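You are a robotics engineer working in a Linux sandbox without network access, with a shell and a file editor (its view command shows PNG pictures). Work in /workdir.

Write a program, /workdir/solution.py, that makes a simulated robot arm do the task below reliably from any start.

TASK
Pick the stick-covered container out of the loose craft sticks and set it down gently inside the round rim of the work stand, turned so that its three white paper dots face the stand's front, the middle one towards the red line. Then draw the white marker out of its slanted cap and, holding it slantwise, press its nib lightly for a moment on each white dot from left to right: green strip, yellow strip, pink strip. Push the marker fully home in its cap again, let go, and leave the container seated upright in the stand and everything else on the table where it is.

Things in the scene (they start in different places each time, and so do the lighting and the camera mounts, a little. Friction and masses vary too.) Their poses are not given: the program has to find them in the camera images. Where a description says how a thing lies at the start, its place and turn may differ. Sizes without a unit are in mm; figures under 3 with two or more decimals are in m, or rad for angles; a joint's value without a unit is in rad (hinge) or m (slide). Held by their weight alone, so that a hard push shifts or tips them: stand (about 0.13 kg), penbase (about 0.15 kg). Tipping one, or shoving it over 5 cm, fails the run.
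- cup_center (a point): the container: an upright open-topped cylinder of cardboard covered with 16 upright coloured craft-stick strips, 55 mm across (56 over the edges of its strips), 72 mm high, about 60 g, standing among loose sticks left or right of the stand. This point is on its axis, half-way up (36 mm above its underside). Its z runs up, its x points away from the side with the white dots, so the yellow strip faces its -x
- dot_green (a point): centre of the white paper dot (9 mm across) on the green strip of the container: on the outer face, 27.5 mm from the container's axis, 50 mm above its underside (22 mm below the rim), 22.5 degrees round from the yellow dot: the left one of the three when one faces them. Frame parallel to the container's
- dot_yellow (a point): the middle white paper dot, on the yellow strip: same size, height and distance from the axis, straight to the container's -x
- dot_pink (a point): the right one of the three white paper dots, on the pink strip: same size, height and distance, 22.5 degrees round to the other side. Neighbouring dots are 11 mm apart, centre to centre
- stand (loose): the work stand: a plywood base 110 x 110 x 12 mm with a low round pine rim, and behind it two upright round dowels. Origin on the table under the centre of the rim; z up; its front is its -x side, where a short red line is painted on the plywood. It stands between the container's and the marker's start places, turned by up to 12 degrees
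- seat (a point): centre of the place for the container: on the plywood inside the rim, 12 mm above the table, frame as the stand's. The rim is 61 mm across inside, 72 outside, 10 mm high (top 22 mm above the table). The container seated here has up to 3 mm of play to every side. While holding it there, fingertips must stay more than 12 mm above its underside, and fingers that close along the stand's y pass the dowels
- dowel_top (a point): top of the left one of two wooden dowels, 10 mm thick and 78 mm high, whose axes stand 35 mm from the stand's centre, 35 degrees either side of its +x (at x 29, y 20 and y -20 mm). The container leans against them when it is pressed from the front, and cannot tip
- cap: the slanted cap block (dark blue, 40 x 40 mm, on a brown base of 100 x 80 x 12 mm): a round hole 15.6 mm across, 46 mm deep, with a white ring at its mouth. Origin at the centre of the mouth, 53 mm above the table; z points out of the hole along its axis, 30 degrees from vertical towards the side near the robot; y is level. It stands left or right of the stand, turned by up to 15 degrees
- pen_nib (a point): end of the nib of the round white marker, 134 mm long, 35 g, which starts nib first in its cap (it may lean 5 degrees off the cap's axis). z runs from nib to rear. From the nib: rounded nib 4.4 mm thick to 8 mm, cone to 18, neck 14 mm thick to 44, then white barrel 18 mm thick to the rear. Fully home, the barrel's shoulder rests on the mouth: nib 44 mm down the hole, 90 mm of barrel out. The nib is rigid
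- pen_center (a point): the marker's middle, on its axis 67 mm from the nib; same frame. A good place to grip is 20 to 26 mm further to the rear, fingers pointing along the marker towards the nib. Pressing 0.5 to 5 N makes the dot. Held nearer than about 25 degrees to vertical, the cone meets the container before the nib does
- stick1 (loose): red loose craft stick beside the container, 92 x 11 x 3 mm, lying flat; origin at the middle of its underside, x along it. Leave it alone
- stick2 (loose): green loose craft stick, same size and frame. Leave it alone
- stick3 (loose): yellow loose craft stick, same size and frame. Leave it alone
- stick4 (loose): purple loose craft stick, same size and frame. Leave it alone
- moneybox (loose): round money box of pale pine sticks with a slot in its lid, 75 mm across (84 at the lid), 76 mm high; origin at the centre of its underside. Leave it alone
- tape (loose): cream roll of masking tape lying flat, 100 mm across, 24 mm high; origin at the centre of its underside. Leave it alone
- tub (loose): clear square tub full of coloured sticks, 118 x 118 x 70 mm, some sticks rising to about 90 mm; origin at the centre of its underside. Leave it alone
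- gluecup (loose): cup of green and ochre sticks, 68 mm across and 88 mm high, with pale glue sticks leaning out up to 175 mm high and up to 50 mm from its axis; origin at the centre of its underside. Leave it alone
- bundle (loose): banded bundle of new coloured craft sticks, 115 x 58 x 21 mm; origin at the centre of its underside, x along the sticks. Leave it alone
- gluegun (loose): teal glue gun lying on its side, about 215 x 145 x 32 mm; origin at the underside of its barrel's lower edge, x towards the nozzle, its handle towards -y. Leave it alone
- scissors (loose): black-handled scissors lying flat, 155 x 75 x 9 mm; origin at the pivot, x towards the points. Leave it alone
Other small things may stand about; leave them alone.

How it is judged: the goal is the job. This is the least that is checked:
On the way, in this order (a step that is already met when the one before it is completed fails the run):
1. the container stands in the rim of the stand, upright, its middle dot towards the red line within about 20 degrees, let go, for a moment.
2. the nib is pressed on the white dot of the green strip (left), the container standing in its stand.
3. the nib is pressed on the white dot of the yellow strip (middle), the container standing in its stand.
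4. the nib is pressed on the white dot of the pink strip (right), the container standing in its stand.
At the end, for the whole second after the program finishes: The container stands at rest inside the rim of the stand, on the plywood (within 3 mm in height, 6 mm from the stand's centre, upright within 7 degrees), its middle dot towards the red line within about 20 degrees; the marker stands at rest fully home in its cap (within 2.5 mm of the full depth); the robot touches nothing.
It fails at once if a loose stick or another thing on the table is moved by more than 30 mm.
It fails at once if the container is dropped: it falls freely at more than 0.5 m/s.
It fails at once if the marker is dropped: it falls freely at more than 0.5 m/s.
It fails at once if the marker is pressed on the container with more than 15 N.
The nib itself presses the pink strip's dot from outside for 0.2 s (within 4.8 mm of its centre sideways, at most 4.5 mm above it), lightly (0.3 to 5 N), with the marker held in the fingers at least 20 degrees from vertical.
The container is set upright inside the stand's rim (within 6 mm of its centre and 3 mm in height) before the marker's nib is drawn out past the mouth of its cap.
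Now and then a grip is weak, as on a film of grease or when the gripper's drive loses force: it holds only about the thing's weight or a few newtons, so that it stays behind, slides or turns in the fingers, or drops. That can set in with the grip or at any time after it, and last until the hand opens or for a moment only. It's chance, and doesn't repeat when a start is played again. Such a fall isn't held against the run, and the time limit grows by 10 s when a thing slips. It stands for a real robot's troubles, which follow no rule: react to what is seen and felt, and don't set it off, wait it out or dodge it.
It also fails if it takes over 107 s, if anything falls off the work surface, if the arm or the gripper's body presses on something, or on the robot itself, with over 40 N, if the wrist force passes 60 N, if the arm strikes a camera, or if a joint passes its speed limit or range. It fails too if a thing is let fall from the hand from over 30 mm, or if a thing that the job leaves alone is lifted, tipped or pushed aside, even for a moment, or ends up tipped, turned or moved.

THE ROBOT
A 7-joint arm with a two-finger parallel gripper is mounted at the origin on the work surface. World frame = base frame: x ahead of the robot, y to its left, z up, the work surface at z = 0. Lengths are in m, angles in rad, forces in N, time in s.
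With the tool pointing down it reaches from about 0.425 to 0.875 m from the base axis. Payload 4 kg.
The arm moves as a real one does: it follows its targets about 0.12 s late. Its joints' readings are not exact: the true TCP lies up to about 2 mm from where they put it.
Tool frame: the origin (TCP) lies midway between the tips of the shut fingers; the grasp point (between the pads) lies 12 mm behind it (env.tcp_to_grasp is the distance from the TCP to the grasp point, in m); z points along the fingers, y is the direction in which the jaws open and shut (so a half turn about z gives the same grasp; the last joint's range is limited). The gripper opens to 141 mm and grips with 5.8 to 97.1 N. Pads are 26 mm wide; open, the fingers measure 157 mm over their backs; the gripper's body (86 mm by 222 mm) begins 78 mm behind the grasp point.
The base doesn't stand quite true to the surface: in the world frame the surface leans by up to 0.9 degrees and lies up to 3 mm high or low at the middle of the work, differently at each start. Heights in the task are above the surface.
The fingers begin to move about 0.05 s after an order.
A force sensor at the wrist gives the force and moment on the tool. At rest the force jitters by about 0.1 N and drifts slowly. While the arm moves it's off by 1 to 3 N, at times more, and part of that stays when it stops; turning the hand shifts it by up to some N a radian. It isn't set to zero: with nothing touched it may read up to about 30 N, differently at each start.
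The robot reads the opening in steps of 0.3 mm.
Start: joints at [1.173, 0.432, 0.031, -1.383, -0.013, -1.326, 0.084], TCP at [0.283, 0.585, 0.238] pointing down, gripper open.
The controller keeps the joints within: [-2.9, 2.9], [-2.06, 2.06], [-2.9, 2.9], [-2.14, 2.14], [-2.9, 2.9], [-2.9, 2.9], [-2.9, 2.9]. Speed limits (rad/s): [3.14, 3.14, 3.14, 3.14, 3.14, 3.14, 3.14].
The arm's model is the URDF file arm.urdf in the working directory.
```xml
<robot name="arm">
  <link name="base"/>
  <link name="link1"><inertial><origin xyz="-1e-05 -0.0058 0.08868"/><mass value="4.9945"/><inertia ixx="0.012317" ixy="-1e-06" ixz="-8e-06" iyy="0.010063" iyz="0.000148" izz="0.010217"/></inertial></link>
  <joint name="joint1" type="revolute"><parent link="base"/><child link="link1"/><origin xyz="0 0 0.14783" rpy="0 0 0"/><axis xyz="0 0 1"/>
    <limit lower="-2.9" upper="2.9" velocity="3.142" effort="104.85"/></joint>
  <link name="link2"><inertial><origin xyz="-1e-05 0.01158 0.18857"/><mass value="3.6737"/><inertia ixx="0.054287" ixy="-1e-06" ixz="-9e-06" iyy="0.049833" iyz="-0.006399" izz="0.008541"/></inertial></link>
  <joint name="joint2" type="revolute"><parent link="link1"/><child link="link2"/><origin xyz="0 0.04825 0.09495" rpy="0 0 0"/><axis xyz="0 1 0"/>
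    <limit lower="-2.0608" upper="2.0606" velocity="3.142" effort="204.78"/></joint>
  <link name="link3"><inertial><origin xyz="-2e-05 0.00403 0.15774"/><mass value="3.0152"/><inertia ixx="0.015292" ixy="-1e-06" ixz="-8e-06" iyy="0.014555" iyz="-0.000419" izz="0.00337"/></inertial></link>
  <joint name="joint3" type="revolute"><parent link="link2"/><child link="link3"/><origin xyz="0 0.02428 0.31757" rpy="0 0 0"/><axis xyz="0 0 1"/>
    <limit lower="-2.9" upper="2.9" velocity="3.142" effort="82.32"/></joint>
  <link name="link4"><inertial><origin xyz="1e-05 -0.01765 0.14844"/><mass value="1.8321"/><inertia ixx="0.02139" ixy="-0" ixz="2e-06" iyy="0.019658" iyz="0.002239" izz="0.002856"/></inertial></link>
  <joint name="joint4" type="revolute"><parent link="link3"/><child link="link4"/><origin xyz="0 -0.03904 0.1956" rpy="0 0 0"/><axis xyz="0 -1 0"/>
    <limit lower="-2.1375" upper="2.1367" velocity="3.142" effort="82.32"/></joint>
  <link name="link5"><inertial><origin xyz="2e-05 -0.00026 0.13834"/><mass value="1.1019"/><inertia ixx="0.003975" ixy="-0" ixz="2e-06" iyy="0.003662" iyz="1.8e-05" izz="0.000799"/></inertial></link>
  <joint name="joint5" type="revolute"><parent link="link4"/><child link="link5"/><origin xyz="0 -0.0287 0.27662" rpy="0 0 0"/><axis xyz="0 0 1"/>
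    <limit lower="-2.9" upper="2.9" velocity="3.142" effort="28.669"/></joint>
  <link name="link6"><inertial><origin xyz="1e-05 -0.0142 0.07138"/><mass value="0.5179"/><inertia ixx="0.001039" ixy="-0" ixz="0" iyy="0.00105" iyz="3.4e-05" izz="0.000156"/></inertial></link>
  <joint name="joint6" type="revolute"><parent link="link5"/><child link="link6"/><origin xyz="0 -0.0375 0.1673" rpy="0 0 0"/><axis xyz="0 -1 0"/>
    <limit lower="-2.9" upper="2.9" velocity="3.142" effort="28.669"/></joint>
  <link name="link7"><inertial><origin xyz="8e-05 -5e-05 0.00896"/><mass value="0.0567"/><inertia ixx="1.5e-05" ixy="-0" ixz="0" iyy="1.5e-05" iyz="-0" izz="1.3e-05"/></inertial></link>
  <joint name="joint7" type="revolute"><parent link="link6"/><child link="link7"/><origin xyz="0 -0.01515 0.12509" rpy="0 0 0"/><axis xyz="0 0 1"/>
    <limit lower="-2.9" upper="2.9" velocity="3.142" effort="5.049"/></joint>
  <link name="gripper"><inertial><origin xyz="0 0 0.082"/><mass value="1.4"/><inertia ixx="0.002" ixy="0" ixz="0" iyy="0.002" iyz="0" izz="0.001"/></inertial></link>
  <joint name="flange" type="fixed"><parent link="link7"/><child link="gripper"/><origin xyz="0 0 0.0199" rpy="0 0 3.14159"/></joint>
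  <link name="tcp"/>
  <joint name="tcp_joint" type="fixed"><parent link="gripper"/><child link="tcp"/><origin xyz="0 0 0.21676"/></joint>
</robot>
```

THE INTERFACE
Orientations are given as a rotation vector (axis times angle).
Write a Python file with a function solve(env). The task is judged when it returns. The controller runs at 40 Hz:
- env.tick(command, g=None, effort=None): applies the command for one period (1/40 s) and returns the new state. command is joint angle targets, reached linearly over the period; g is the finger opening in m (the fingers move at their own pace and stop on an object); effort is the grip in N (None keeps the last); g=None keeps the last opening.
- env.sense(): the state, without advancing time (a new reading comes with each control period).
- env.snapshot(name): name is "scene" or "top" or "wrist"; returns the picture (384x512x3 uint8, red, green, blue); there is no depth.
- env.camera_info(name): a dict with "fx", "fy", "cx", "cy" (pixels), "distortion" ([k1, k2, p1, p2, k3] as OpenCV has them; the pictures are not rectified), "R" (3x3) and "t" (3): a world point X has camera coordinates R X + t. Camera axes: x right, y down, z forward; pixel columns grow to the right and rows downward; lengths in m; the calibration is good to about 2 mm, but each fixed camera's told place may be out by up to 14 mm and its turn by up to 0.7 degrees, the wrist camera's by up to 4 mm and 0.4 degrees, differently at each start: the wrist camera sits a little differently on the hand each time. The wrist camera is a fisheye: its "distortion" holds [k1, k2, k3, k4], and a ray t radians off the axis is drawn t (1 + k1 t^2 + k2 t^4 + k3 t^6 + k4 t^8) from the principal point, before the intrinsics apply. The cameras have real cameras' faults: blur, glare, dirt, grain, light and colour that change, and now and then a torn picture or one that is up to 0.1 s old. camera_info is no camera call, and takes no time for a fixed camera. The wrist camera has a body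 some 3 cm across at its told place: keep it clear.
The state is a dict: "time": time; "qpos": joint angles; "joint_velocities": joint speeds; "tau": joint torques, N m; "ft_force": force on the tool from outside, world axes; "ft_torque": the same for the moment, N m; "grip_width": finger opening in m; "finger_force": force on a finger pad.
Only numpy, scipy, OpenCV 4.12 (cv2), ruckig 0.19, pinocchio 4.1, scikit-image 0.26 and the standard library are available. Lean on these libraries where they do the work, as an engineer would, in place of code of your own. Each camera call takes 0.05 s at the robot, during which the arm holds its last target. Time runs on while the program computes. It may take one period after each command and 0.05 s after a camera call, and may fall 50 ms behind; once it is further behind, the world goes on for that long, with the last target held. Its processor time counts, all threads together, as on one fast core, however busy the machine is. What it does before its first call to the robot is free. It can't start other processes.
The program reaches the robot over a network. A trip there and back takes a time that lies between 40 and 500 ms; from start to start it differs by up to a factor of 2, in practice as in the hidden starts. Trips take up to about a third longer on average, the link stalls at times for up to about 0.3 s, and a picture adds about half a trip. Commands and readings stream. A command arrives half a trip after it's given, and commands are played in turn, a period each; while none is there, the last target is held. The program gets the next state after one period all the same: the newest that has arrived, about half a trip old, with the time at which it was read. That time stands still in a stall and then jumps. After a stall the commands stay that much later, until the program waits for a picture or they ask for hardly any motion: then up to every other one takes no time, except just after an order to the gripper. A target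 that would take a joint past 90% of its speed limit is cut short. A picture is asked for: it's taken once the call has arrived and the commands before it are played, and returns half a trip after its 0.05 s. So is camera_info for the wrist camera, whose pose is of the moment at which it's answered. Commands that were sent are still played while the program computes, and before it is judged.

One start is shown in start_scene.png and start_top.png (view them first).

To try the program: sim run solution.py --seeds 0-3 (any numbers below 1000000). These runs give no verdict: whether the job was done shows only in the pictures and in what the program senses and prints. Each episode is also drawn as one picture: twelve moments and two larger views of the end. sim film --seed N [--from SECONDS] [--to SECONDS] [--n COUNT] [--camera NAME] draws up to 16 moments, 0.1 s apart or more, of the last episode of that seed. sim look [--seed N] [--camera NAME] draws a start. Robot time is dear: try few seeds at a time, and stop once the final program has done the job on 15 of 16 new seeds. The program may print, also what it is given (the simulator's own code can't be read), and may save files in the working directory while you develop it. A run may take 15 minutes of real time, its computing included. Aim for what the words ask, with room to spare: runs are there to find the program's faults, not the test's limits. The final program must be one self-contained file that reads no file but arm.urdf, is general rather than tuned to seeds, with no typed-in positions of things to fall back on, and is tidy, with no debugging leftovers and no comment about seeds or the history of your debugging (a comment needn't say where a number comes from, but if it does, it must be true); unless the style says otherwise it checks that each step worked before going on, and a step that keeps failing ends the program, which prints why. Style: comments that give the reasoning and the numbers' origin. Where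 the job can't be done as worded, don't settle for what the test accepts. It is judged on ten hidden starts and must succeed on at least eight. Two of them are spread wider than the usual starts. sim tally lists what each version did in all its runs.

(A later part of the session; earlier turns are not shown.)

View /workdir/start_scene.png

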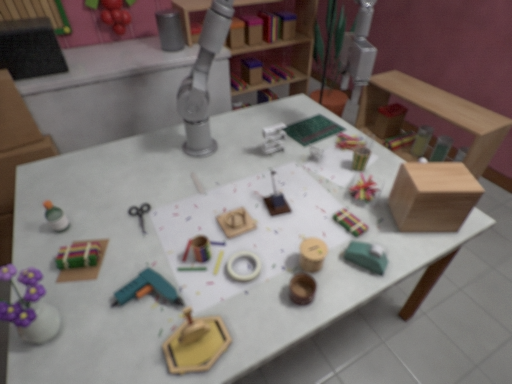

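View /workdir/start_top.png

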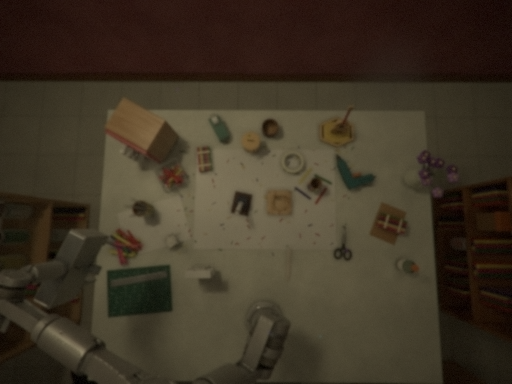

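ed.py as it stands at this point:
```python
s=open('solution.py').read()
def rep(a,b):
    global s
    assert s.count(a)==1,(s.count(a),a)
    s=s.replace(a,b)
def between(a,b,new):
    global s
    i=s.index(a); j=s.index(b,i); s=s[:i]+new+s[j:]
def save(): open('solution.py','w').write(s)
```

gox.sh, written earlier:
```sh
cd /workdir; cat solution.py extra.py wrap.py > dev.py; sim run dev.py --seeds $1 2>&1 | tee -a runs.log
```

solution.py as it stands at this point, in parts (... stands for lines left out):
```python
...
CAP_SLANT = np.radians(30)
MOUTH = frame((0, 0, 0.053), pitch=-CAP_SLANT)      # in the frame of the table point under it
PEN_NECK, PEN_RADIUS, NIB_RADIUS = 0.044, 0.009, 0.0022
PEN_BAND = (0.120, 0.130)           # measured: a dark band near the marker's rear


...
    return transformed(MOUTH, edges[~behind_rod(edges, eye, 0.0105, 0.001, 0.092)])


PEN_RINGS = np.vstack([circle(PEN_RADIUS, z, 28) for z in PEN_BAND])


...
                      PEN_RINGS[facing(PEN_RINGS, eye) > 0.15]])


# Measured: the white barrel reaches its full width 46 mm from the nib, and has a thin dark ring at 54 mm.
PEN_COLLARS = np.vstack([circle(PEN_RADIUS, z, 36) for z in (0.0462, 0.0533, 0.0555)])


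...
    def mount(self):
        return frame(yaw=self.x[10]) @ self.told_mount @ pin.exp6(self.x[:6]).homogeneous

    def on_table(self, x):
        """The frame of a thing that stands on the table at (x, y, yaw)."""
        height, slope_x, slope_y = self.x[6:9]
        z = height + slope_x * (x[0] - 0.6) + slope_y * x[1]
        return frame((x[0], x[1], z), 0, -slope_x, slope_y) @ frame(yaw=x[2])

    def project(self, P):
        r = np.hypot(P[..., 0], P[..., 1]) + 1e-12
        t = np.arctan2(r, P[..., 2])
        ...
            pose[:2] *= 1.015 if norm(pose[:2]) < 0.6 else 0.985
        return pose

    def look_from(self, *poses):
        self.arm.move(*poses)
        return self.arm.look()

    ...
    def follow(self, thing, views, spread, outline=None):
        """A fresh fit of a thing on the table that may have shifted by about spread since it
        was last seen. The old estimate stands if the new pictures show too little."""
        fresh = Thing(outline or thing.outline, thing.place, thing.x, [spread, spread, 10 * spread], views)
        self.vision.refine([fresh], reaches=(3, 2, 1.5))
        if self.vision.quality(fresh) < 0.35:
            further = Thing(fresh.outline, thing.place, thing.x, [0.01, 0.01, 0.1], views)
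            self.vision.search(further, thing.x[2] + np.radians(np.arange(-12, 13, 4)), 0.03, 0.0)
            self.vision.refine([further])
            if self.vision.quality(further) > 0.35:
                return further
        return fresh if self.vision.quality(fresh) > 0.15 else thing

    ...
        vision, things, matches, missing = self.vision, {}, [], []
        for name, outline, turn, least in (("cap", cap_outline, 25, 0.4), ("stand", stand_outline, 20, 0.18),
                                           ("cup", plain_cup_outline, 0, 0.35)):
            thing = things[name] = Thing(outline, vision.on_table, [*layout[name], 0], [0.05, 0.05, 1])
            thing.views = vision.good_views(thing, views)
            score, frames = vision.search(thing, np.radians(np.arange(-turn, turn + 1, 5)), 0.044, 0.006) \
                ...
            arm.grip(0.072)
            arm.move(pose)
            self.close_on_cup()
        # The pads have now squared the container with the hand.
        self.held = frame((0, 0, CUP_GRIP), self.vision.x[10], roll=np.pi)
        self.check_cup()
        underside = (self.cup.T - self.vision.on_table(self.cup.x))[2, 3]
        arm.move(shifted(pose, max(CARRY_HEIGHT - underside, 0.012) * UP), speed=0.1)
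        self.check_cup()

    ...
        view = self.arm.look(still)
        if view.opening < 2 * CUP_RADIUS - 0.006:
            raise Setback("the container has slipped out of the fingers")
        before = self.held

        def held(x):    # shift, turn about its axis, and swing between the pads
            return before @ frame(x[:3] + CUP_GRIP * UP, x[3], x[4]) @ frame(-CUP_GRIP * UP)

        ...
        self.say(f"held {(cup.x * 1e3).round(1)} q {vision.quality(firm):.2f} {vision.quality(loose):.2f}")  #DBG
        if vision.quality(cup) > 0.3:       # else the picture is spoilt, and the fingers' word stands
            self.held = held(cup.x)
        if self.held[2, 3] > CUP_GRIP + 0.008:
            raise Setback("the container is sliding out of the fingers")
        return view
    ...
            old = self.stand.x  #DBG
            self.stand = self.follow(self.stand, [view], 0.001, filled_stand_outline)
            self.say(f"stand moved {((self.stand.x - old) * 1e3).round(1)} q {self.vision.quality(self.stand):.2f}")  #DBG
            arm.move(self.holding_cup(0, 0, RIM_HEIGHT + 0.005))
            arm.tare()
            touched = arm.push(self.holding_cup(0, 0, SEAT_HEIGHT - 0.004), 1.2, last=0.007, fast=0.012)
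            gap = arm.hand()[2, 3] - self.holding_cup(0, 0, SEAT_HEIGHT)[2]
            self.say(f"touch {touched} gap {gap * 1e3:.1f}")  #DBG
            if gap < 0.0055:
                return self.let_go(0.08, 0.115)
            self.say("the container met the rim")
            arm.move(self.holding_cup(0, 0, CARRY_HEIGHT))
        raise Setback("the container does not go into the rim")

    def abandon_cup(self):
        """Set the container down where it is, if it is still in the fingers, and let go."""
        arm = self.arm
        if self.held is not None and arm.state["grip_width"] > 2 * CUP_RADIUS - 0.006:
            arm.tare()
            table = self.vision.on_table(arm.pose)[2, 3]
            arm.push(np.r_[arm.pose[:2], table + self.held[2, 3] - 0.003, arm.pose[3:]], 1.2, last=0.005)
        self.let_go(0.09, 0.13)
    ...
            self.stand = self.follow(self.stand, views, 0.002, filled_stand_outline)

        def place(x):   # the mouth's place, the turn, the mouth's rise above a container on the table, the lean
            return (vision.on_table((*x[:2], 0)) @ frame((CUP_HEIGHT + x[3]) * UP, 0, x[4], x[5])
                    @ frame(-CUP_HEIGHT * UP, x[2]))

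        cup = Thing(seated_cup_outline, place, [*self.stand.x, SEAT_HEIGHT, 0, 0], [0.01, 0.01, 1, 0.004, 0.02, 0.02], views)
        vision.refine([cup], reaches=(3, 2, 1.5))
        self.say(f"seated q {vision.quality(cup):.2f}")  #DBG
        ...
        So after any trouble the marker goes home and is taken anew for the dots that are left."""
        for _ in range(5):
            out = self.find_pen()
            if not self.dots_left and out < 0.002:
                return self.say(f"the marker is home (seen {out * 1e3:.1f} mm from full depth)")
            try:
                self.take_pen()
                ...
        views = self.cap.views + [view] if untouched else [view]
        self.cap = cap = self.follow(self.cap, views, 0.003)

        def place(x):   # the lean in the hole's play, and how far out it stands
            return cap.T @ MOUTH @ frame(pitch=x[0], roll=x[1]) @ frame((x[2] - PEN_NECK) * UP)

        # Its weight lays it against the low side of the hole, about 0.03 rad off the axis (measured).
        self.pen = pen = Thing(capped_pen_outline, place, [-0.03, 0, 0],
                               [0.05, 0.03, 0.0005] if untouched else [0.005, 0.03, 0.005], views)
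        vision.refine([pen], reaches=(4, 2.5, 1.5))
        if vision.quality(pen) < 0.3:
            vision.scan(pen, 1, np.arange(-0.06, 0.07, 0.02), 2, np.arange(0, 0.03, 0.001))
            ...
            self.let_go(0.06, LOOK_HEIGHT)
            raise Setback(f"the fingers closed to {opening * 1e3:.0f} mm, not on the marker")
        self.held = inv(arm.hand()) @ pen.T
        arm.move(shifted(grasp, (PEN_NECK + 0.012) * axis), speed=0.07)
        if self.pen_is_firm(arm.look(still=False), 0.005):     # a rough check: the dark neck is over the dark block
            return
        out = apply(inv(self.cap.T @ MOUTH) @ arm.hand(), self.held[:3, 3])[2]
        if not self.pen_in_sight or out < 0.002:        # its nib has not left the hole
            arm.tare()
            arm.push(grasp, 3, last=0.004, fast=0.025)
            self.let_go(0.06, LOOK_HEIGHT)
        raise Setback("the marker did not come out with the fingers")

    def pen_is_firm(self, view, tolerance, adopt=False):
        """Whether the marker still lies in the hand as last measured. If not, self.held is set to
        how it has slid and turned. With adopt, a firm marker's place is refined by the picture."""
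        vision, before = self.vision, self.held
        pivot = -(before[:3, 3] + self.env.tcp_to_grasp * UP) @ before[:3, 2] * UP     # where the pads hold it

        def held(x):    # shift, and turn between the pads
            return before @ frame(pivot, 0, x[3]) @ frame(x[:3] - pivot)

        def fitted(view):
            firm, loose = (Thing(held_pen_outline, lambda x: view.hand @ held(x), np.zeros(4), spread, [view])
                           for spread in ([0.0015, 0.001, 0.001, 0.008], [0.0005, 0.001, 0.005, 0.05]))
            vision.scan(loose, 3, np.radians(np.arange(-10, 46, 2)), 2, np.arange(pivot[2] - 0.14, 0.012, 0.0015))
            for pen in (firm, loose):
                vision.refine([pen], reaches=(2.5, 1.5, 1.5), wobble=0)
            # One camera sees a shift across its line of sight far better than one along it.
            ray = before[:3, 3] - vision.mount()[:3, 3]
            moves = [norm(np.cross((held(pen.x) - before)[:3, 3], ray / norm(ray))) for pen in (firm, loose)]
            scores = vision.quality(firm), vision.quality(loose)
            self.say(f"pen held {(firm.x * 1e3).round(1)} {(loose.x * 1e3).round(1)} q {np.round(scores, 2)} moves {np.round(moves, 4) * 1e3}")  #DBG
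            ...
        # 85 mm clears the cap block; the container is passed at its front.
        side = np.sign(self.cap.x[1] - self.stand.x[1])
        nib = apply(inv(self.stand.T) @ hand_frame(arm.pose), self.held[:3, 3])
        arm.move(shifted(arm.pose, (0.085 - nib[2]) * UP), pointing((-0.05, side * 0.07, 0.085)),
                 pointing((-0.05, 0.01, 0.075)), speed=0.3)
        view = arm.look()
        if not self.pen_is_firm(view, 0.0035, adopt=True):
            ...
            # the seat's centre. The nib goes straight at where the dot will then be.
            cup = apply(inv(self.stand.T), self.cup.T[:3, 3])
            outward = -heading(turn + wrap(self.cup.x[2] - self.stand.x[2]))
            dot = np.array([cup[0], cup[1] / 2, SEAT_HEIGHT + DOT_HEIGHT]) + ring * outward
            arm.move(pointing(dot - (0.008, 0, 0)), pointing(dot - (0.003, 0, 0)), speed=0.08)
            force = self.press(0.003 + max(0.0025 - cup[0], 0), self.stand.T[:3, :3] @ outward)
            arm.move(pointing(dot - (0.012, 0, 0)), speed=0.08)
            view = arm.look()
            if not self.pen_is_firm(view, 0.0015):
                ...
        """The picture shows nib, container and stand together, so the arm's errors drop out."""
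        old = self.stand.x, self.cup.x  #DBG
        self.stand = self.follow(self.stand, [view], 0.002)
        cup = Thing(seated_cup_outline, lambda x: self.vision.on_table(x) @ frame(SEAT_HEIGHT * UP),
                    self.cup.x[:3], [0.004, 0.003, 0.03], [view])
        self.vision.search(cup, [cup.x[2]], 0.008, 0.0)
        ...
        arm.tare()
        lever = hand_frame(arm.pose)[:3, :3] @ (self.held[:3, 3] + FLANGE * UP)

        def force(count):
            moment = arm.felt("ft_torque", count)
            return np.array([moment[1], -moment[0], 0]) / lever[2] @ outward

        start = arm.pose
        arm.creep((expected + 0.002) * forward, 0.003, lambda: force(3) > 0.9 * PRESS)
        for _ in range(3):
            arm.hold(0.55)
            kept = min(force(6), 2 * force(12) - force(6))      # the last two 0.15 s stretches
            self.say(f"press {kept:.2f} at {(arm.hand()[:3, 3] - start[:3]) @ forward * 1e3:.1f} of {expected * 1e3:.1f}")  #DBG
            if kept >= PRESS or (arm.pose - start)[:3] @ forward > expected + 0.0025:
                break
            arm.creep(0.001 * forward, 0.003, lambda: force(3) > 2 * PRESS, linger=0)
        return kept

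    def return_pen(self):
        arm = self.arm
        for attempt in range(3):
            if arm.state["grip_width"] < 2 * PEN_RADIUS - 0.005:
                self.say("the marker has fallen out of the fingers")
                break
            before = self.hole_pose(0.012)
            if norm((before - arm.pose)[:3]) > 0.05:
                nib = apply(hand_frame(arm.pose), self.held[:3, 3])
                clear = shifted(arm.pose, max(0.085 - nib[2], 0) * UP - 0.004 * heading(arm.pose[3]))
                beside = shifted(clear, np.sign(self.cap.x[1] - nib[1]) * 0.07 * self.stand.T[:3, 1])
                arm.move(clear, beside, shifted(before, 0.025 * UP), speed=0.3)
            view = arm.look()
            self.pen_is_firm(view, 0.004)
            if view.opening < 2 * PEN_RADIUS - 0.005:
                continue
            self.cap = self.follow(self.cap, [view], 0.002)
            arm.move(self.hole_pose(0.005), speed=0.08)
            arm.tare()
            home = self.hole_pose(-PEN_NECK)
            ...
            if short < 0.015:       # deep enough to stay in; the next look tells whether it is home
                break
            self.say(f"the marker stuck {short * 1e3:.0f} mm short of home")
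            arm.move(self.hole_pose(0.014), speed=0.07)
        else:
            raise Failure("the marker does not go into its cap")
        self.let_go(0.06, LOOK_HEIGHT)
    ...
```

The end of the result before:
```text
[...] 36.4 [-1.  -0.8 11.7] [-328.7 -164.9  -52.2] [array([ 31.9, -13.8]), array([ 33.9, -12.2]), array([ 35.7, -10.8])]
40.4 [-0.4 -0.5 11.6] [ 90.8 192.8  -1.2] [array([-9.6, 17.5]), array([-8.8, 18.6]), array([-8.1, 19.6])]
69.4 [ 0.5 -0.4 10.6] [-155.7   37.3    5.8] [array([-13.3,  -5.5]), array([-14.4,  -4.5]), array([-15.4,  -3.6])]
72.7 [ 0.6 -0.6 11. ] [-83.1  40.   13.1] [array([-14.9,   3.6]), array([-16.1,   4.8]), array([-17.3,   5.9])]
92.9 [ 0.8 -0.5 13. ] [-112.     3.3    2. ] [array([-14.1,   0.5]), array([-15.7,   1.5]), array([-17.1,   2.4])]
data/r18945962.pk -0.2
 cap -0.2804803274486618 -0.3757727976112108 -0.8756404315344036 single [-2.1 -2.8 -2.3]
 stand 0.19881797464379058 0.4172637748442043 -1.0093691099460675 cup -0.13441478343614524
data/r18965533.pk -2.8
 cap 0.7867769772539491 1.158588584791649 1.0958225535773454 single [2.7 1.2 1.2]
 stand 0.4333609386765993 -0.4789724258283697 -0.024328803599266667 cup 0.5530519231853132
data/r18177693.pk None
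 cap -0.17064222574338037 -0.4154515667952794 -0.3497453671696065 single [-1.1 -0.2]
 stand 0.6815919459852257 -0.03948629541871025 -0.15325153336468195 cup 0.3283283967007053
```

```bash
cd /workdir; python3 - <<'E'
from ed import *
between("    def on_table(self","    def project",'''    def table_height(self, xy):
        return self.x[6] + self.x[7] * (xy[0] - 0.6) + self.x[8] * xy[1]      # 0.6 m: mid-reach

    def on_table(self, x):
        """The frame of a thing that stands on the table at (x, y, yaw, rise). The rise takes up
        the arm's error in height, which differs from place to place by a millimetre or two."""
        return frame((x[0], x[1], self.table_height(x) + x[3]), 0, -self.x[7], self.x[8]) @ frame(yaw=x[2])

''')
rep("[spread, spread, 10 * spread], views)","[spread, spread, 10 * spread, 0.0005], views)")
rep("thing.x, [0.01, 0.01, 0.1], views)","thing.x, [0.01, 0.01, 0.1, 0.0005], views)")
rep("""            if self.vision.quality(further) > 0.35:
""","""            if self.vision.quality(further) > max(self.vision.quality(fresh) + 0.08, 0.2):
""")
rep("[*layout[name], 0], [0.05, 0.05, 1])","[*layout[name], 0, 0], [0.05, 0.05, 1, 0.0015])")
between("        # The pads have now","        arm.move(shifted(pose, max(CARRY",'''        # The pads have squared the container with the hand, except for any lean between them.
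        axis = hand_frame(pose)[:3, :3].T @ self.cup.T[:3, 2]
        swing = np.arctan2(axis[0], -axis[2]) if slant(self.cup.T) > np.radians(4) else 0.0
        self.held = frame(yaw=self.vision.x[10], roll=np.pi) @ frame(pitch=swing) @ frame(-CUP_GRIP * UP)
        self.check_cup()
        underside = self.cup.T[2, 3] - self.vision.table_height(self.cup.x)
''')
between("        before = self.held\n\n        def held(x):    # shift, turn about","        if self.held[2, 3] >",'''        vision, before = self.vision, self.held

        def held(x):    # Held above its centre of mass, it may slide down but does not swing.
            return before @ frame(x[:3], x[3])

        firm, slid = (Thing(cup_outline, lambda x: view.hand @ held(x), np.zeros(4), [0.0015, 0.001, 0.002, 0.03], [view])
                      for _ in range(2))
        vision.scan(slid, 0, [-0.001, 0, 0.001], 2, np.arange(-0.024, 0.007, 0.001))
        for cup in (firm, slid):
            vision.refine([cup], reaches=(3, 2, 1.5), wobble=0)
        cup = slid if vision.quality(slid) > vision.quality(firm) + 0.06 else firm
        self.say(f"held {(cup.x * 1e3).round(1)} q {vision.quality(firm):.2f} {vision.quality(slid):.2f}")  #DBG
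        if vision.quality(cup) > 0.3:       # else the picture is spoilt, and the fingers' word stands
            self.held = held(cup.x)
''')
rep("CUP_GRIP + 0.008:","CUP_GRIP + 0.012:")
rep("""            arm.move(self.holding_cup(0, 0, RIM_HEIGHT + 0.005))
""","""            # Joint friction throws the hand 2 mm outwards as it starts down: let that pass above the rim.
            arm.move(self.holding_cup(-0.0015, 0, CARRY_HEIGHT), self.holding_cup(-0.0005, 0, RIM_HEIGHT + 0.0035))
""")
rep("""            self.say("the container met the rim")
""","""            self.say("the container met the rim")
            # The moment at the height of contact tells which side it is resting on; the seat is the other way.
            force = arm.felt()
            moment = arm.felt("ft_torque") + np.cross((FLANGE + CUP_GRIP) * UP, force)
            self.stand.x[:2] += 0.003 * heading(np.arctan2(-moment[0], moment[1]))[:2]
""")
rep("table = self.vision.on_table(arm.pose)[2, 3]","table = self.vision.table_height(arm.pose)")
rep("vision.on_table((*x[:2], 0)) @","vision.on_table((*x[:2], 0, self.stand.x[3])) @")
rep("[*self.stand.x, SEAT_HEIGHT, 0, 0]","[*self.stand.x[:3], SEAT_HEIGHT, 0, 0]")
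rep("lambda x: self.vision.on_table(x) @ frame(SEAT_HEIGHT * UP)","lambda x: self.vision.on_table((*x, self.stand.x[3])) @ frame(SEAT_HEIGHT * UP)")
between("        def place(x):   # the lean in the hole","        vision.refine([pen], reaches=(4",'''        # Its weight lays the neck on the hole's low lip, 0.8 mm off the axis and about 0.02 rad askew (measured).
        def place(x):   # the lean in the hole's play, and how far out it stands
            return cap.T @ MOUTH @ frame((-0.0008, 0, 0), 0, x[0], x[1]) @ frame((x[2] - PEN_NECK) * UP)

        self.pen = pen = Thing(capped_pen_outline, place, [-0.02, 0, 0],
                               [0.02, 0.03, 0.0005] if untouched else [0.01, 0.03, 0.005], views)
''')
rep("for z in PEN_BAND])","for z in PEN_BAND + PEN_LINE])")
rep("PEN_BAND = (0.120, 0.130)           # measured: a dark band near the marker's rear","PEN_BAND, PEN_LINE = (0.120, 0.130), (0.0533, 0.0555)    # measured: two dark rings round the barrel")
rep("for z in (0.0462, 0.0533, 0.0555)])","for z in (0.0462, *PEN_LINE)])")
rep("# Measured: the white barrel reaches its full width 46 mm from the nib, and has a thin dark ring at 54 mm.","# Measured: the white barrel reaches its full width 46 mm from the nib.")
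rep("out < 0.002:\n                return self.say","out < 0.0025:\n                return self.say")
between("        arm.move(shifted(grasp, (PEN_NECK","        out = apply(inv(self.cap.T",'''        view = self.look_from(shifted(grasp, (PEN_NECK + 0.024) * axis), speed=0.09)
        if self.hole_is_clear(view) or self.pen_is_firm(view, 0.004):
            return
''')
rep("""    def look_from(self, *poses):
        self.arm.move(*poses)""","""    def look_from(self, *poses, speed=0.45):
        self.arm.move(*poses, speed=speed)""")
rep("    def pen_is_firm(",'''    def hole_is_clear(self, view):
        """With the marker drawn, the dark hole shows with its white ring unbroken all round."""
        to_camera = inv(view.hand @ self.vision.mount()) @ self.cap.T @ MOUTH

        def shade(radius):
            return sample(view.image, self.vision.project(apply(to_camera, circle(radius, 0, 16)[:, :3]))).mean(1)

        hole, ring = np.median(shade(0.004)), np.max([shade(r) for r in (0.009, 0.010, 0.011, 0.012)], axis=0)
        self.say(f"hole {hole:.0f} ring {ring.min():.0f} {np.median(ring):.0f}")  #DBG
        return np.median(ring) > hole + 40 and ring.min() > (hole + np.median(ring)) / 2

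    def pen_is_firm(''')
rep("shifted(arm.pose, (0.085 - nib[2]) * UP), pointing","shifted(arm.pose, (0.085 - nib[2]) * UP), pointing")
rep("SEAT_HEIGHT + DOT_HEIGHT]) + ring * outward","SEAT_HEIGHT + DOT_HEIGHT + 0.0005]) + ring * outward")
rep("            arm.move(pointing(dot - (0.008, 0, 0)), pointing(dot - (0.003, 0, 0)), speed=0.08)\n","            arm.move(pointing(dot - (0.003, 0, 0)), speed=0.03)     # slowly, or friction leaves it 2 mm wide\n")
rep("pointing((-0.05, 0.01, 0.075))","pointing((-0.046, 0.01, 0.066))")
rep("arm.move(pointing(dot - (0.012, 0, 0)), speed=0.08)","arm.move(pointing(dot - (0.008, 0, 0)), speed=0.05)")
between("        def force(count):","    def return_pen",'''        def force(count):
            moment = arm.felt("ft_torque", count) - np.cross(lever, arm.felt(count=max(count, 6))[2] * UP)
            return np.array([moment[1], -moment[0], 0]) / lever[2] @ outward

        def left():
            return expected + 0.0025 - (arm.pose - start)[:3] @ forward

        # Once it touches, the nib also bears down a little. Its friction then weighs the stand
        # down and keeps the container from rocking back.
        start, bearing = arm.pose, forward - 0.4 * UP
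        arm.creep((expected + 0.002) * forward, 0.003, lambda: force(3) > 0.15, linger=0)
        arm.creep(left() * bearing, 0.003, lambda: force(3) > 0.9 * PRESS, linger=0)
        for again in (False, True):
            if again:
                arm.creep(0.001 * (forward - UP), 0.003, lambda: force(3) > 2 * PRESS, linger=0)
            arm.hold(0.6)
            kept = min(force(6), 2 * force(12) - force(6))      # the last two 0.15 s stretches
            self.say(f"press {kept:.2f} at {(self.stand.T[:3, :3].T @ (arm.hand()[:3, 3] - start[:3]) * 1e3).round(1)} of {expected * 1e3:.1f}")  #DBG
            if kept >= PRESS:
                break
        return kept

''')
between("    def return_pen","            self.cap = self.follow(self.cap, [view], 0.002)",'''    def return_pen(self):
        arm = self.arm
        # The marker is checked in front of the cap's base, where it shows well against the table.
        def waiting():
            return shifted(self.hole_pose(0.0), 0.032 * UP - 0.045 * heading(self.cap.x[2]))

        nib = apply(hand_frame(arm.pose), self.held[:3, 3])
        if norm(nib[:2] - self.cap.x[:2]) > 0.07:       # back the way it came, round the container
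            clear = shifted(arm.pose, max(0.085 - nib[2], 0) * UP - 0.008 * heading(arm.pose[3]))
            way = [clear, shifted(clear, np.sign(self.cap.x[1] - nib[1]) * 0.07 * self.stand.T[:3, 1])]
        else:
            way = []
        for _ in range(3):
            view = self.look_from(*way, waiting(), speed=0.3)
            if not self.pen_is_firm(view, 0.002) and view.opening < 2 * PEN_RADIUS - 0.005:
                self.say("the marker has fallen out of the fingers")
                break
''')
rep("arm.move(self.hole_pose(0.005), speed=0.08)","arm.move(self.hole_pose(0.014), self.hole_pose(0.005), speed=0.1)")
rep("            arm.move(self.hole_pose(0.014), speed=0.07)\n","            way = [self.hole_pose(0.014)]\n")
save()
E
sh gox.sh 0,2,3,5
```

```text
seed 0: ran (81.53 s, 2.57 s of it while the program computed)
  peaks (forces smoothed over 0.04 s; joint_speed as a share of its limit): {'wrist_N': 8.5, 'joint_speed': 0.71}
  printed:
     13.1 s  cap 0.61 views 4
     13.1 s  stand 0.30 views 5
     13.1 s  cup 0.63 views 2
     13.1 s  strips 172.3 0.80 0.30
     13.1 s  found cap at [0.568 0.256] turned -14 deg, stand at [0.584 0.092] turned -11 deg, cup at [ 0.466 -0.155] turned 172 deg
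     13.1 s  cal [ -1.8  -3.    1.4  -0.7   5.3   1.2   2.2   6.2   3.4 229.2 -20.5] q [0.64, 0.26, 0.61]
     24.8 s  held [ 0.8 -0.5 -0.2  6.2] q 0.48 0.50
     25.8 s  held [ 0.1 -0.2  0.3  6. ] q 0.45 0.47
     28.4 s  held [ -0.    0.7   0.5 -25. ] q 0.41 0.41
     30.7 s  held [  0.1   0.1   0.5 -17.2] q 0.53 0.52
     30.7 s  stand moved [ 0.9 -0.7 -3.4 -0. ] q 0.27
     33.9 s  touch True gap 0.7
     38.6 s  seated q 0.54
     38.6 s  strips -12.3 0.69 0.39
     38.6 s  container [-2.2 -0.4 -0.4] mm from the seat, turned 2 deg, leaning 0 deg
     42.1 s  cap [ 0.5683  0.2564 -0.248   0.0024] q 0.64 pen [ 3.4 16.6 -0.1] q 0.32
     46.9 s  hole 79 ring 249 252
     49.1 s  pen held [ 1.5 -0.2 -1.5  2.9] [-0.  -0.4 -2.7  6.1] q [0.67 0.67] moves [2.  1.7]
     49.1 s  stand [-0.3  0.1 -2.  -0. ] q 0.15 cup [ 0.3  0.3 -0. ] q 0.74 rel [-1.4 -0.2 12. ]
     53.5 s  press 0.57 at [ 6.8 -0.2 -1.2] of 6.9
     54.6 s  pen held [-0.  -0.1 -0.2  1.4] [-0.  -0.1 -0.2  3.2] q [0.68 0.67] moves [0. 0.]
     54.6 s  pressed the green dot with 0.57 N
     54.6 s  stand [0. 0. 0. 0.] q 0.15 cup [ 3.  -1.3 -0. ] q 0.72 rel [ 1.8 -0.9 12. ]
     58.1 s  press 0.55 at [ 3.8  0.  -0.1] of 3.7
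     59.2 s  pen held [-0.  -0.1 -0.2  1.3] [-0.  -0.1 -0.3  4.5] q [0.68 0.68] moves [0.1 0.1]
     59.2 s  pressed the yellow dot with 0.55 N
     59.2 s  stand [0. 0. 0. 0.] q 0.15 cup [ 0.3 -0.2  0. ] q 0.67 rel [ 2.2 -1.  12. ]
     62.6 s  press 0.67 at [ 3.7 -0.  -0.2] of 3.3
     63.7 s  pen held [-0.   0.  -0.2  1. ] [-0.   0.  -0.2  1.4] q [0.68 0.68] moves [0.1 0.1]
     63.7 s  pressed the pink dot with 0.67 N
    NIB TOUCH True nib is lower than believed by 0.2
     71.1 s  pen held [-0.2 -0.1 -0.3  3.6] [-0.  -0.2 -0.4 12.6] q [0.69 0.68] moves [0.1 0.4]
     77.0 s  home True short -0.7
     80.0 s  cap [ 0.5684  0.2562 -0.2454  0.0016] q 0.68 pen [-21.1   2.7   1.7] q 0.33
     80.0 s  the marker is home (seen 1.7 mm from full depth)
     80.0 s  done
    data/r19371918.pk
seed 2: ran (78.67 s, 2.09 s of it while the program computed)
  peaks (forces smoothed over 0.04 s; joint_speed as a share of its limit): {'wrist_N': 6.63, 'joint_speed': 0.7}
  printed:
     12.6 s  cap 0.58 views 3
     12.6 s  stand 0.50 views 4
     12.6 s  cup 0.65 views 2
     12.6 s  strips 100.5 0.92 0.27
     12.6 s  found cap at [0.531 0.219] turned -10 deg, stand at [0.526 0.093] turned -9 deg, cup at [ 0.525 -0.272] turned 99 deg
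     12.6 s  cal [ -1.8  -1.9  -2.    0.7   1.3   0.1  -1.4   2.6  10.5 -84.  -22.9] q [0.59, 0.51, 0.68]
     18.1 s  held [-0.9  0.2  0.5 -2. ] q 0.57 0.58
     19.2 s  held [-0.1  0.  -0.  -3.5] q 0.57 0.58
     22.4 s  held [-0.2 -0.1  0.5 -2.8] q 0.52 0.52
     24.8 s  held [-0.   0.1  0.   0.9] q 0.54 0.54
     24.8 s  stand moved [ 0.9 -0.4  3.1 -0.1] q 0.47
     27.9 s  touch True gap 1.0
     32.8 s  seated q 0.62
     32.8 s  strips -9.7 0.91 0.49
     32.8 s  container [-0.5  0.3 -0.1] mm from the seat, turned -0 deg, leaning 1 deg
     36.0 s  cap [ 0.5312  0.2193 -0.1738 -0.001 ] q 0.60 pen [-18.9   7.4  -0. ] q 0.40
     40.7 s  hole 77 ring 227 234
     42.7 s  pen held [ 0.8 -0.  -0.6 -0.1] [-0.  -0.1 -1.1 -5.7] q [0.74 0.74] moves [0.9 1.1]
     42.7 s  stand [-0.5  0.9  2.  -0.1] q 0.52 cup [ 0.   1.4 -0. ] q 0.58 rel [ 0.3  0.3 12. ]
     46.9 s  press 0.49 at [ 5.7 -0.2 -0.7] of 5.2
     48.0 s  press 0.46 at [ 6.9 -0.1 -1.7] of 5.2
     49.2 s  pen held [-0.  -0.  -0.   0.2] [-0.   0.  -0.  -3.3] q [0.72 0.72] moves [0.  0.2]
     49.2 s  pressed the green dot with 0.46 N
     49.2 s  stand [ 1.3 -1.2 -8.5 -0.1] q 0.46 cup [ 2.5 -2.4  0. ] q 0.60 rel [ 1.7 -0.6 12. ]
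     52.5 s  press 0.49 at [ 3.5  0.  -0.2] of 3.8
     53.7 s  press 0.46 at [ 4.6  0.1 -1.2] of 3.8
     54.8 s  pen held [ 0.  -0.  -0.  -0.2] [-0.  -0.  -0.1  1.3] q [0.71 0.71] moves [0. 0.]
     54.8 s  pressed the yellow dot with 0.46 N
     54.8 s  stand [ 1.6 -0.2 -5.8 -0.1] q 0.46 cup [ 3.7  5.3 -0. ] q 0.55 rel [ 2.8  5.2 12. ]
     58.9 s  press 0.33 at [ 5.5 -0.2 -1.8] of 3.0
     60.0 s  press 0.37 at [ 6.5 -0.2 -2.8] of 3.0
     61.1 s  pen held [-0.  -0.  -0.1  0.3] [-0.   0.  -0.  -2.9] q [0.72 0.72] moves [0.  0.1]
     61.1 s  pressed the pink dot with 0.37 N
    NIB TOUCH True nib is lower than believed by -2.1
     69.0 s  pen held [-0.1 -0.  -0.1  1. ] [-0.  -0.1 -0.1  5. ] q [0.68 0.67] moves [0.  0.2]
     74.2 s  home True short -0.9
     77.2 s  cap [ 0.5312  0.2191 -0.1762 -0.0012] q 0.61 pen [-16.9  13.    0.1] q 0.44
     77.2 s  the marker is home (seen 0.1 mm from full depth)
     77.2 s  done
    data/r19363122.pk
seed 3: stopped at 127.01 s: out of time (127.01 s, 3.32 s of it while the program computed)
  peaks (forces smoothed over 0.04 s; joint_speed as a share of its limit): {'wrist_N': 7.74, 'joint_speed': 0.71}
  printed:
     12.6 s  cap 0.58 views 3
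     12.6 s  stand 0.54 views 5
     12.6 s  cup 0.63 views 3
     12.6 s  strips 176.1 0.94 0.50
     12.6 s  found cap at [0.439 0.161] turned 1 deg, stand at [ 0.489 -0.087] turned 2 deg, cup at [ 0.475 -0.255] turned 175 deg
     12.6 s  cal [-1.300e+00 -0.000e+00 -1.700e+00 -1.000e-01  2.300e+00  4.000e-01
     -1.600e+00  4.400e+00  6.800e+00 -1.756e+02 -1.910e+01] q [0.58, 0.57, 0.66]
     24.8 s  held [ 0.9 -0.1  1.4  1.8] q 0.64 0.63
     25.7 s  the container has slipped out of the fingers
     31.3 s  seated q 0.01
     31.3 s  strips -138.7 0.90 0.36
     31.3 s  container [ -20.  -167.2  -11.7] mm from the seat, turned -141 deg, leaning 1 deg
     36.7 s  held [ 1.5 -0.1  0.5 -1.4] q 0.65 0.65
     37.7 s  held [ 0.1  0.   0.2 -0.4] q 0.66 0.67
     40.3 s  held [ 0.2  0.2 -0.6  5.7] q 0.55 0.55
     42.3 s  held [-0.2  0.  -0.5 -0.4] q 0.55 0.55
     42.3 s  stand moved [ 1.  -0.9 -4.1 -0. ] q 0.59
     46.1 s  touch True gap 0.6
     50.7 s  seated q 0.62
     50.7 s  strips -0.1 0.92 0.60
     50.7 s  container [-2.5  1.4 -0.6] mm from the seat, turned 1 deg, leaning 1 deg
     54.5 s  cap [ 0.4382  0.1609  0.0117 -0.0016] q 0.60 pen [-3.4  1.5  2.8] q 0.34
     59.1 s  hole 4 ring 158 174
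     61.9 s  pen held [ 1.9 -0.  -1.3 -0.7] [  0.   -0.5  -4.1 -44.2] q [0.56 0.74] moves [2.3 5.4]
     62.3 s  pen held [ 1.9 -0.1 -1.3 -0.7] [  0.   -0.5  -4.1 -44. ] q [0.56 0.74] moves [2.3 5.4]
     62.3 s  the marker has slipped in the fingers
     65.0 s  pen held [-0.1 -0.1 -0.   0.7] [-0.  -0.1 -0.1  3.8] q [0.78 0.78] moves [0.1 0.2]
     70.2 s  home True short -0.7
     73.7 s  cap [ 0.4386  0.1614  0.0089 -0.0018] q 0.69 pen [-21.    9.3   1.3] q 0.58
     78.0 s  hole 3 ring 168 176
     80.8 s  pen held [ 2.2 -0.3 -1.  -5.3] [ -0.   -0.5  -2.3 -23.5] q [0.75 0.76] moves [2.6 3. ]
     80.8 s  stand [ 1.2  0.2  0.4 -0.1] q 0.58 cup [ 5.2  6.9 -0. ] q 0.60 rel [ 1.4  7.3 12. ]
     85.0 s  press 0.35 at [ 5.1 -0.1 -1.6] of 4.1
     86.1 s  press 0.40 at [ 6.1 -0.1 -2.6] of 4.1
     87.4 s  pen held [-0.2 -0.2 -0.1  1.2] [-0.  -0.2 -0.   7.9] q [0.65 0.65] moves [0.2 0.4]
     87.4 s  pressed the green dot with 0.40 N
     87.4 s  stand [  2.2  -0.6 -12.6  -0.2] q 0.52 cup [ 1.7 -8.   0. ] q 0.56 rel [ 0.6 -0.  12. ]
     91.0 s  press 0.61 at [ 3.6  0.  -0.1] of 4.9
     92.2 s  pen held [-0.1 -0.1 -0.   0.5] [-0.  -0.1 -0.   3.6] q [0.67 0.67] moves [0.1 0.2]
     92.2 s  pressed the yellow dot with 0.61 N
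     92.2 s  stand [ 1.1  0.2  0.8 -0.2] q 0.56 cup [ 4.   5.2 -0. ] q 0.56 rel [ 3.7  4.9 12. ]
     96.5 s  press 0.15 at [ 5.5 -0.  -2. ] of 3.0
     97.7 s  press 0.18 at [ 6.5 -0.  -3. ] of 3.0
     99.1 s  pen held [-0.1  0.  -0.   0. ] [-0.   0.   0.   0.7] q [0.64 0.64] moves [0. 0.]
     99.1 s  the press on the pink dot reached only 0.18 N
    101.9 s  pen held [-0.1 -0.1 -0.   0.4] [-0.  -0.1 -0.   2.8] q [0.77 0.77] moves [0.1 0.1]
    106.6 s  home True short 0.8
    109.6 s  cap [ 0.4381  0.1629  0.007  -0.0021] q 0.68 pen [-24.  -20.3   3.7] q 0.59
    114.4 s  hole 1 ring 165 175
    117.6 s  pen held [ 3.  -0.6 -1.6 -4.2] [ -0.   -0.6  -3.2 -61.9] q [0.68 0.74] moves [3.5 5.6]
    118.0 s  pen held [ 3.  -0.6 -1.6 -4. ] [ -0.   -0.6  -3.2 -61.9] q [0.68 0.74] moves [3.5 5.6]
    118.0 s  stand [ 7.7  1.9 11.4 -0. ] q 0.58 cup [1.5 2.5 0. ] q 0.54 rel [-2.4  5.7 12. ]
    122.5 s  press 0.63 at [ 4.2 -0.1 -0.1] of 7.9
    123.7 s  pen held [ 0.2 -0.1  0.  -2.1] [ 2.000e-01 -6.000e-01 -3.500e+01  7.443e+02] q [0.53 0.42] moves [ 0.3 47.7]
    123.7 s  pressed the pink dot with 0.63 N
    data/r19462194.pk
seed 5: ran (77.37 s, 1.57 s of it while the program computed)
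  peaks (forces smoothed over 0.04 s; joint_speed as a share of its limit): {'wrist_N': 9.28, 'joint_speed': 0.71}
  printed:
     14.1 s  cap 0.63 views 3
     14.1 s  stand 0.54 views 4
     14.1 s  cup 0.75 views 2
     14.1 s  strips 9.9 0.92 0.31
     14.1 s  found cap at [ 0.61  -0.212] turned -7 deg, stand at [ 0.683 -0.057] turned -5 deg, cup at [0.496 0.258] turned 10 deg
     14.1 s  cal [  -2.2    2.3   -1.7   -2.3    3.5    0.9   -2.2   -1.1   15.1 -105.1
      -22.4] q [0.64, 0.56, 0.71]
     18.6 s  held [0.7 0.6 0.3 4.6] q 0.52 0.52
     19.5 s  held [-0.   0.  -0.1 -4.7] q 0.54 0.54
     22.2 s  held [-0.3  0.2 -0.2 -7.7] q 0.56 0.56
     24.7 s  held [ 0.1  0.   0.  -2.9] q 0.54 0.54
     24.7 s  stand moved [ 0.9 -0.6 -7.4 -0. ] q 0.52
     28.2 s  touch True gap 0.1
     33.1 s  seated q 0.66
     33.1 s  strips -4.2 0.93 0.48
     33.1 s  container [-1.1  1.5 -0.8] mm from the seat, turned 1 deg, leaning 1 deg
     36.6 s  cap [ 0.6096 -0.2122 -0.1329 -0.0009] q 0.66 pen [-23.4  11.7   0.2] q 0.38
     41.3 s  hole 12 ring 172 227
     43.7 s  pen held [ 0.3 -0.4 -0.1 -0.7] [-0.  -0.4 -0.2 -7.7] q [0.63 0.63] moves [0.5 0.7]
     43.7 s  stand [ 0.9  0.4  3.7 -0. ] q 0.57 cup [ 1.3  0.5 -0. ] q 0.61 rel [-0.2  1.2 12. ]
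     47.5 s  press 0.48 at [ 4.8  0.  -0.4] of 5.7
     48.7 s  press 0.59 at [ 5.5 -0.3 -1.4] of 5.7
     50.0 s  pen held [-0.1  0.  -0.   0.1] [-0.   0.  -0.   0.8] q [0.61 0.6 ] moves [0. 0.]
     50.0 s  pressed the green dot with 0.59 N
     50.0 s  stand [ 1.4 -0.3 -3.7 -0.1] q 0.54 cup [ 2.9 -1.5 -0. ] q 0.64 rel [ 1.4  0.2 12. ]
     53.4 s  press 0.63 at [ 3.9 -0.  -0.1] of 4.1
     54.7 s  pen held [-0.1 -0.1 -0.   0.8] [-0.  -0.2 -0.   3.7] q [0.61 0.61] moves [0.2 0.2]
     54.7 s  pressed the yellow dot with 0.63 N
     54.7 s  stand [ 0.9 -0.  -5.2 -0.2] q 0.54 cup [ 0.8  0.2 -0. ] q 0.57 rel [ 1.4  0.3 12. ]
     58.2 s  press 0.64 at [ 3.8 -0.1 -0.1] of 4.1
     59.5 s  pen held [-0.1 -0.  -0.   0.1] [-0.  -0.  -0.   0.9] q [0.63 0.63] moves [0. 0.]
     59.5 s  pressed the pink dot with 0.64 N
    NIB TOUCH True nib is lower than believed by -1.4
     67.5 s  pen held [-0.1 -0.  -0.1  1.1] [-0.  -0.  -0.   2.8] q [0.63 0.63] moves [0.1 0.1]
     72.7 s  home True short -0.8
     75.9 s  cap [ 0.6087 -0.2115 -0.135  -0.0012] q 0.70 pen [-19.9   0.5   0.2] q 0.42
     75.9 s  the marker is home (seen 0.2 mm from full depth)
     75.9 s  done
    data/r19361048.pk
seed 0 drawn, picture: /workdir/pics/film_16_0.png
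seed 2 drawn, picture: /workdir/pics/film_16_2.png
seed 3 drawn, picture: /workdir/pics/film_16_3.png
seed 5 drawn, picture: /workdir/pics/film_16_5.png
4 run
```

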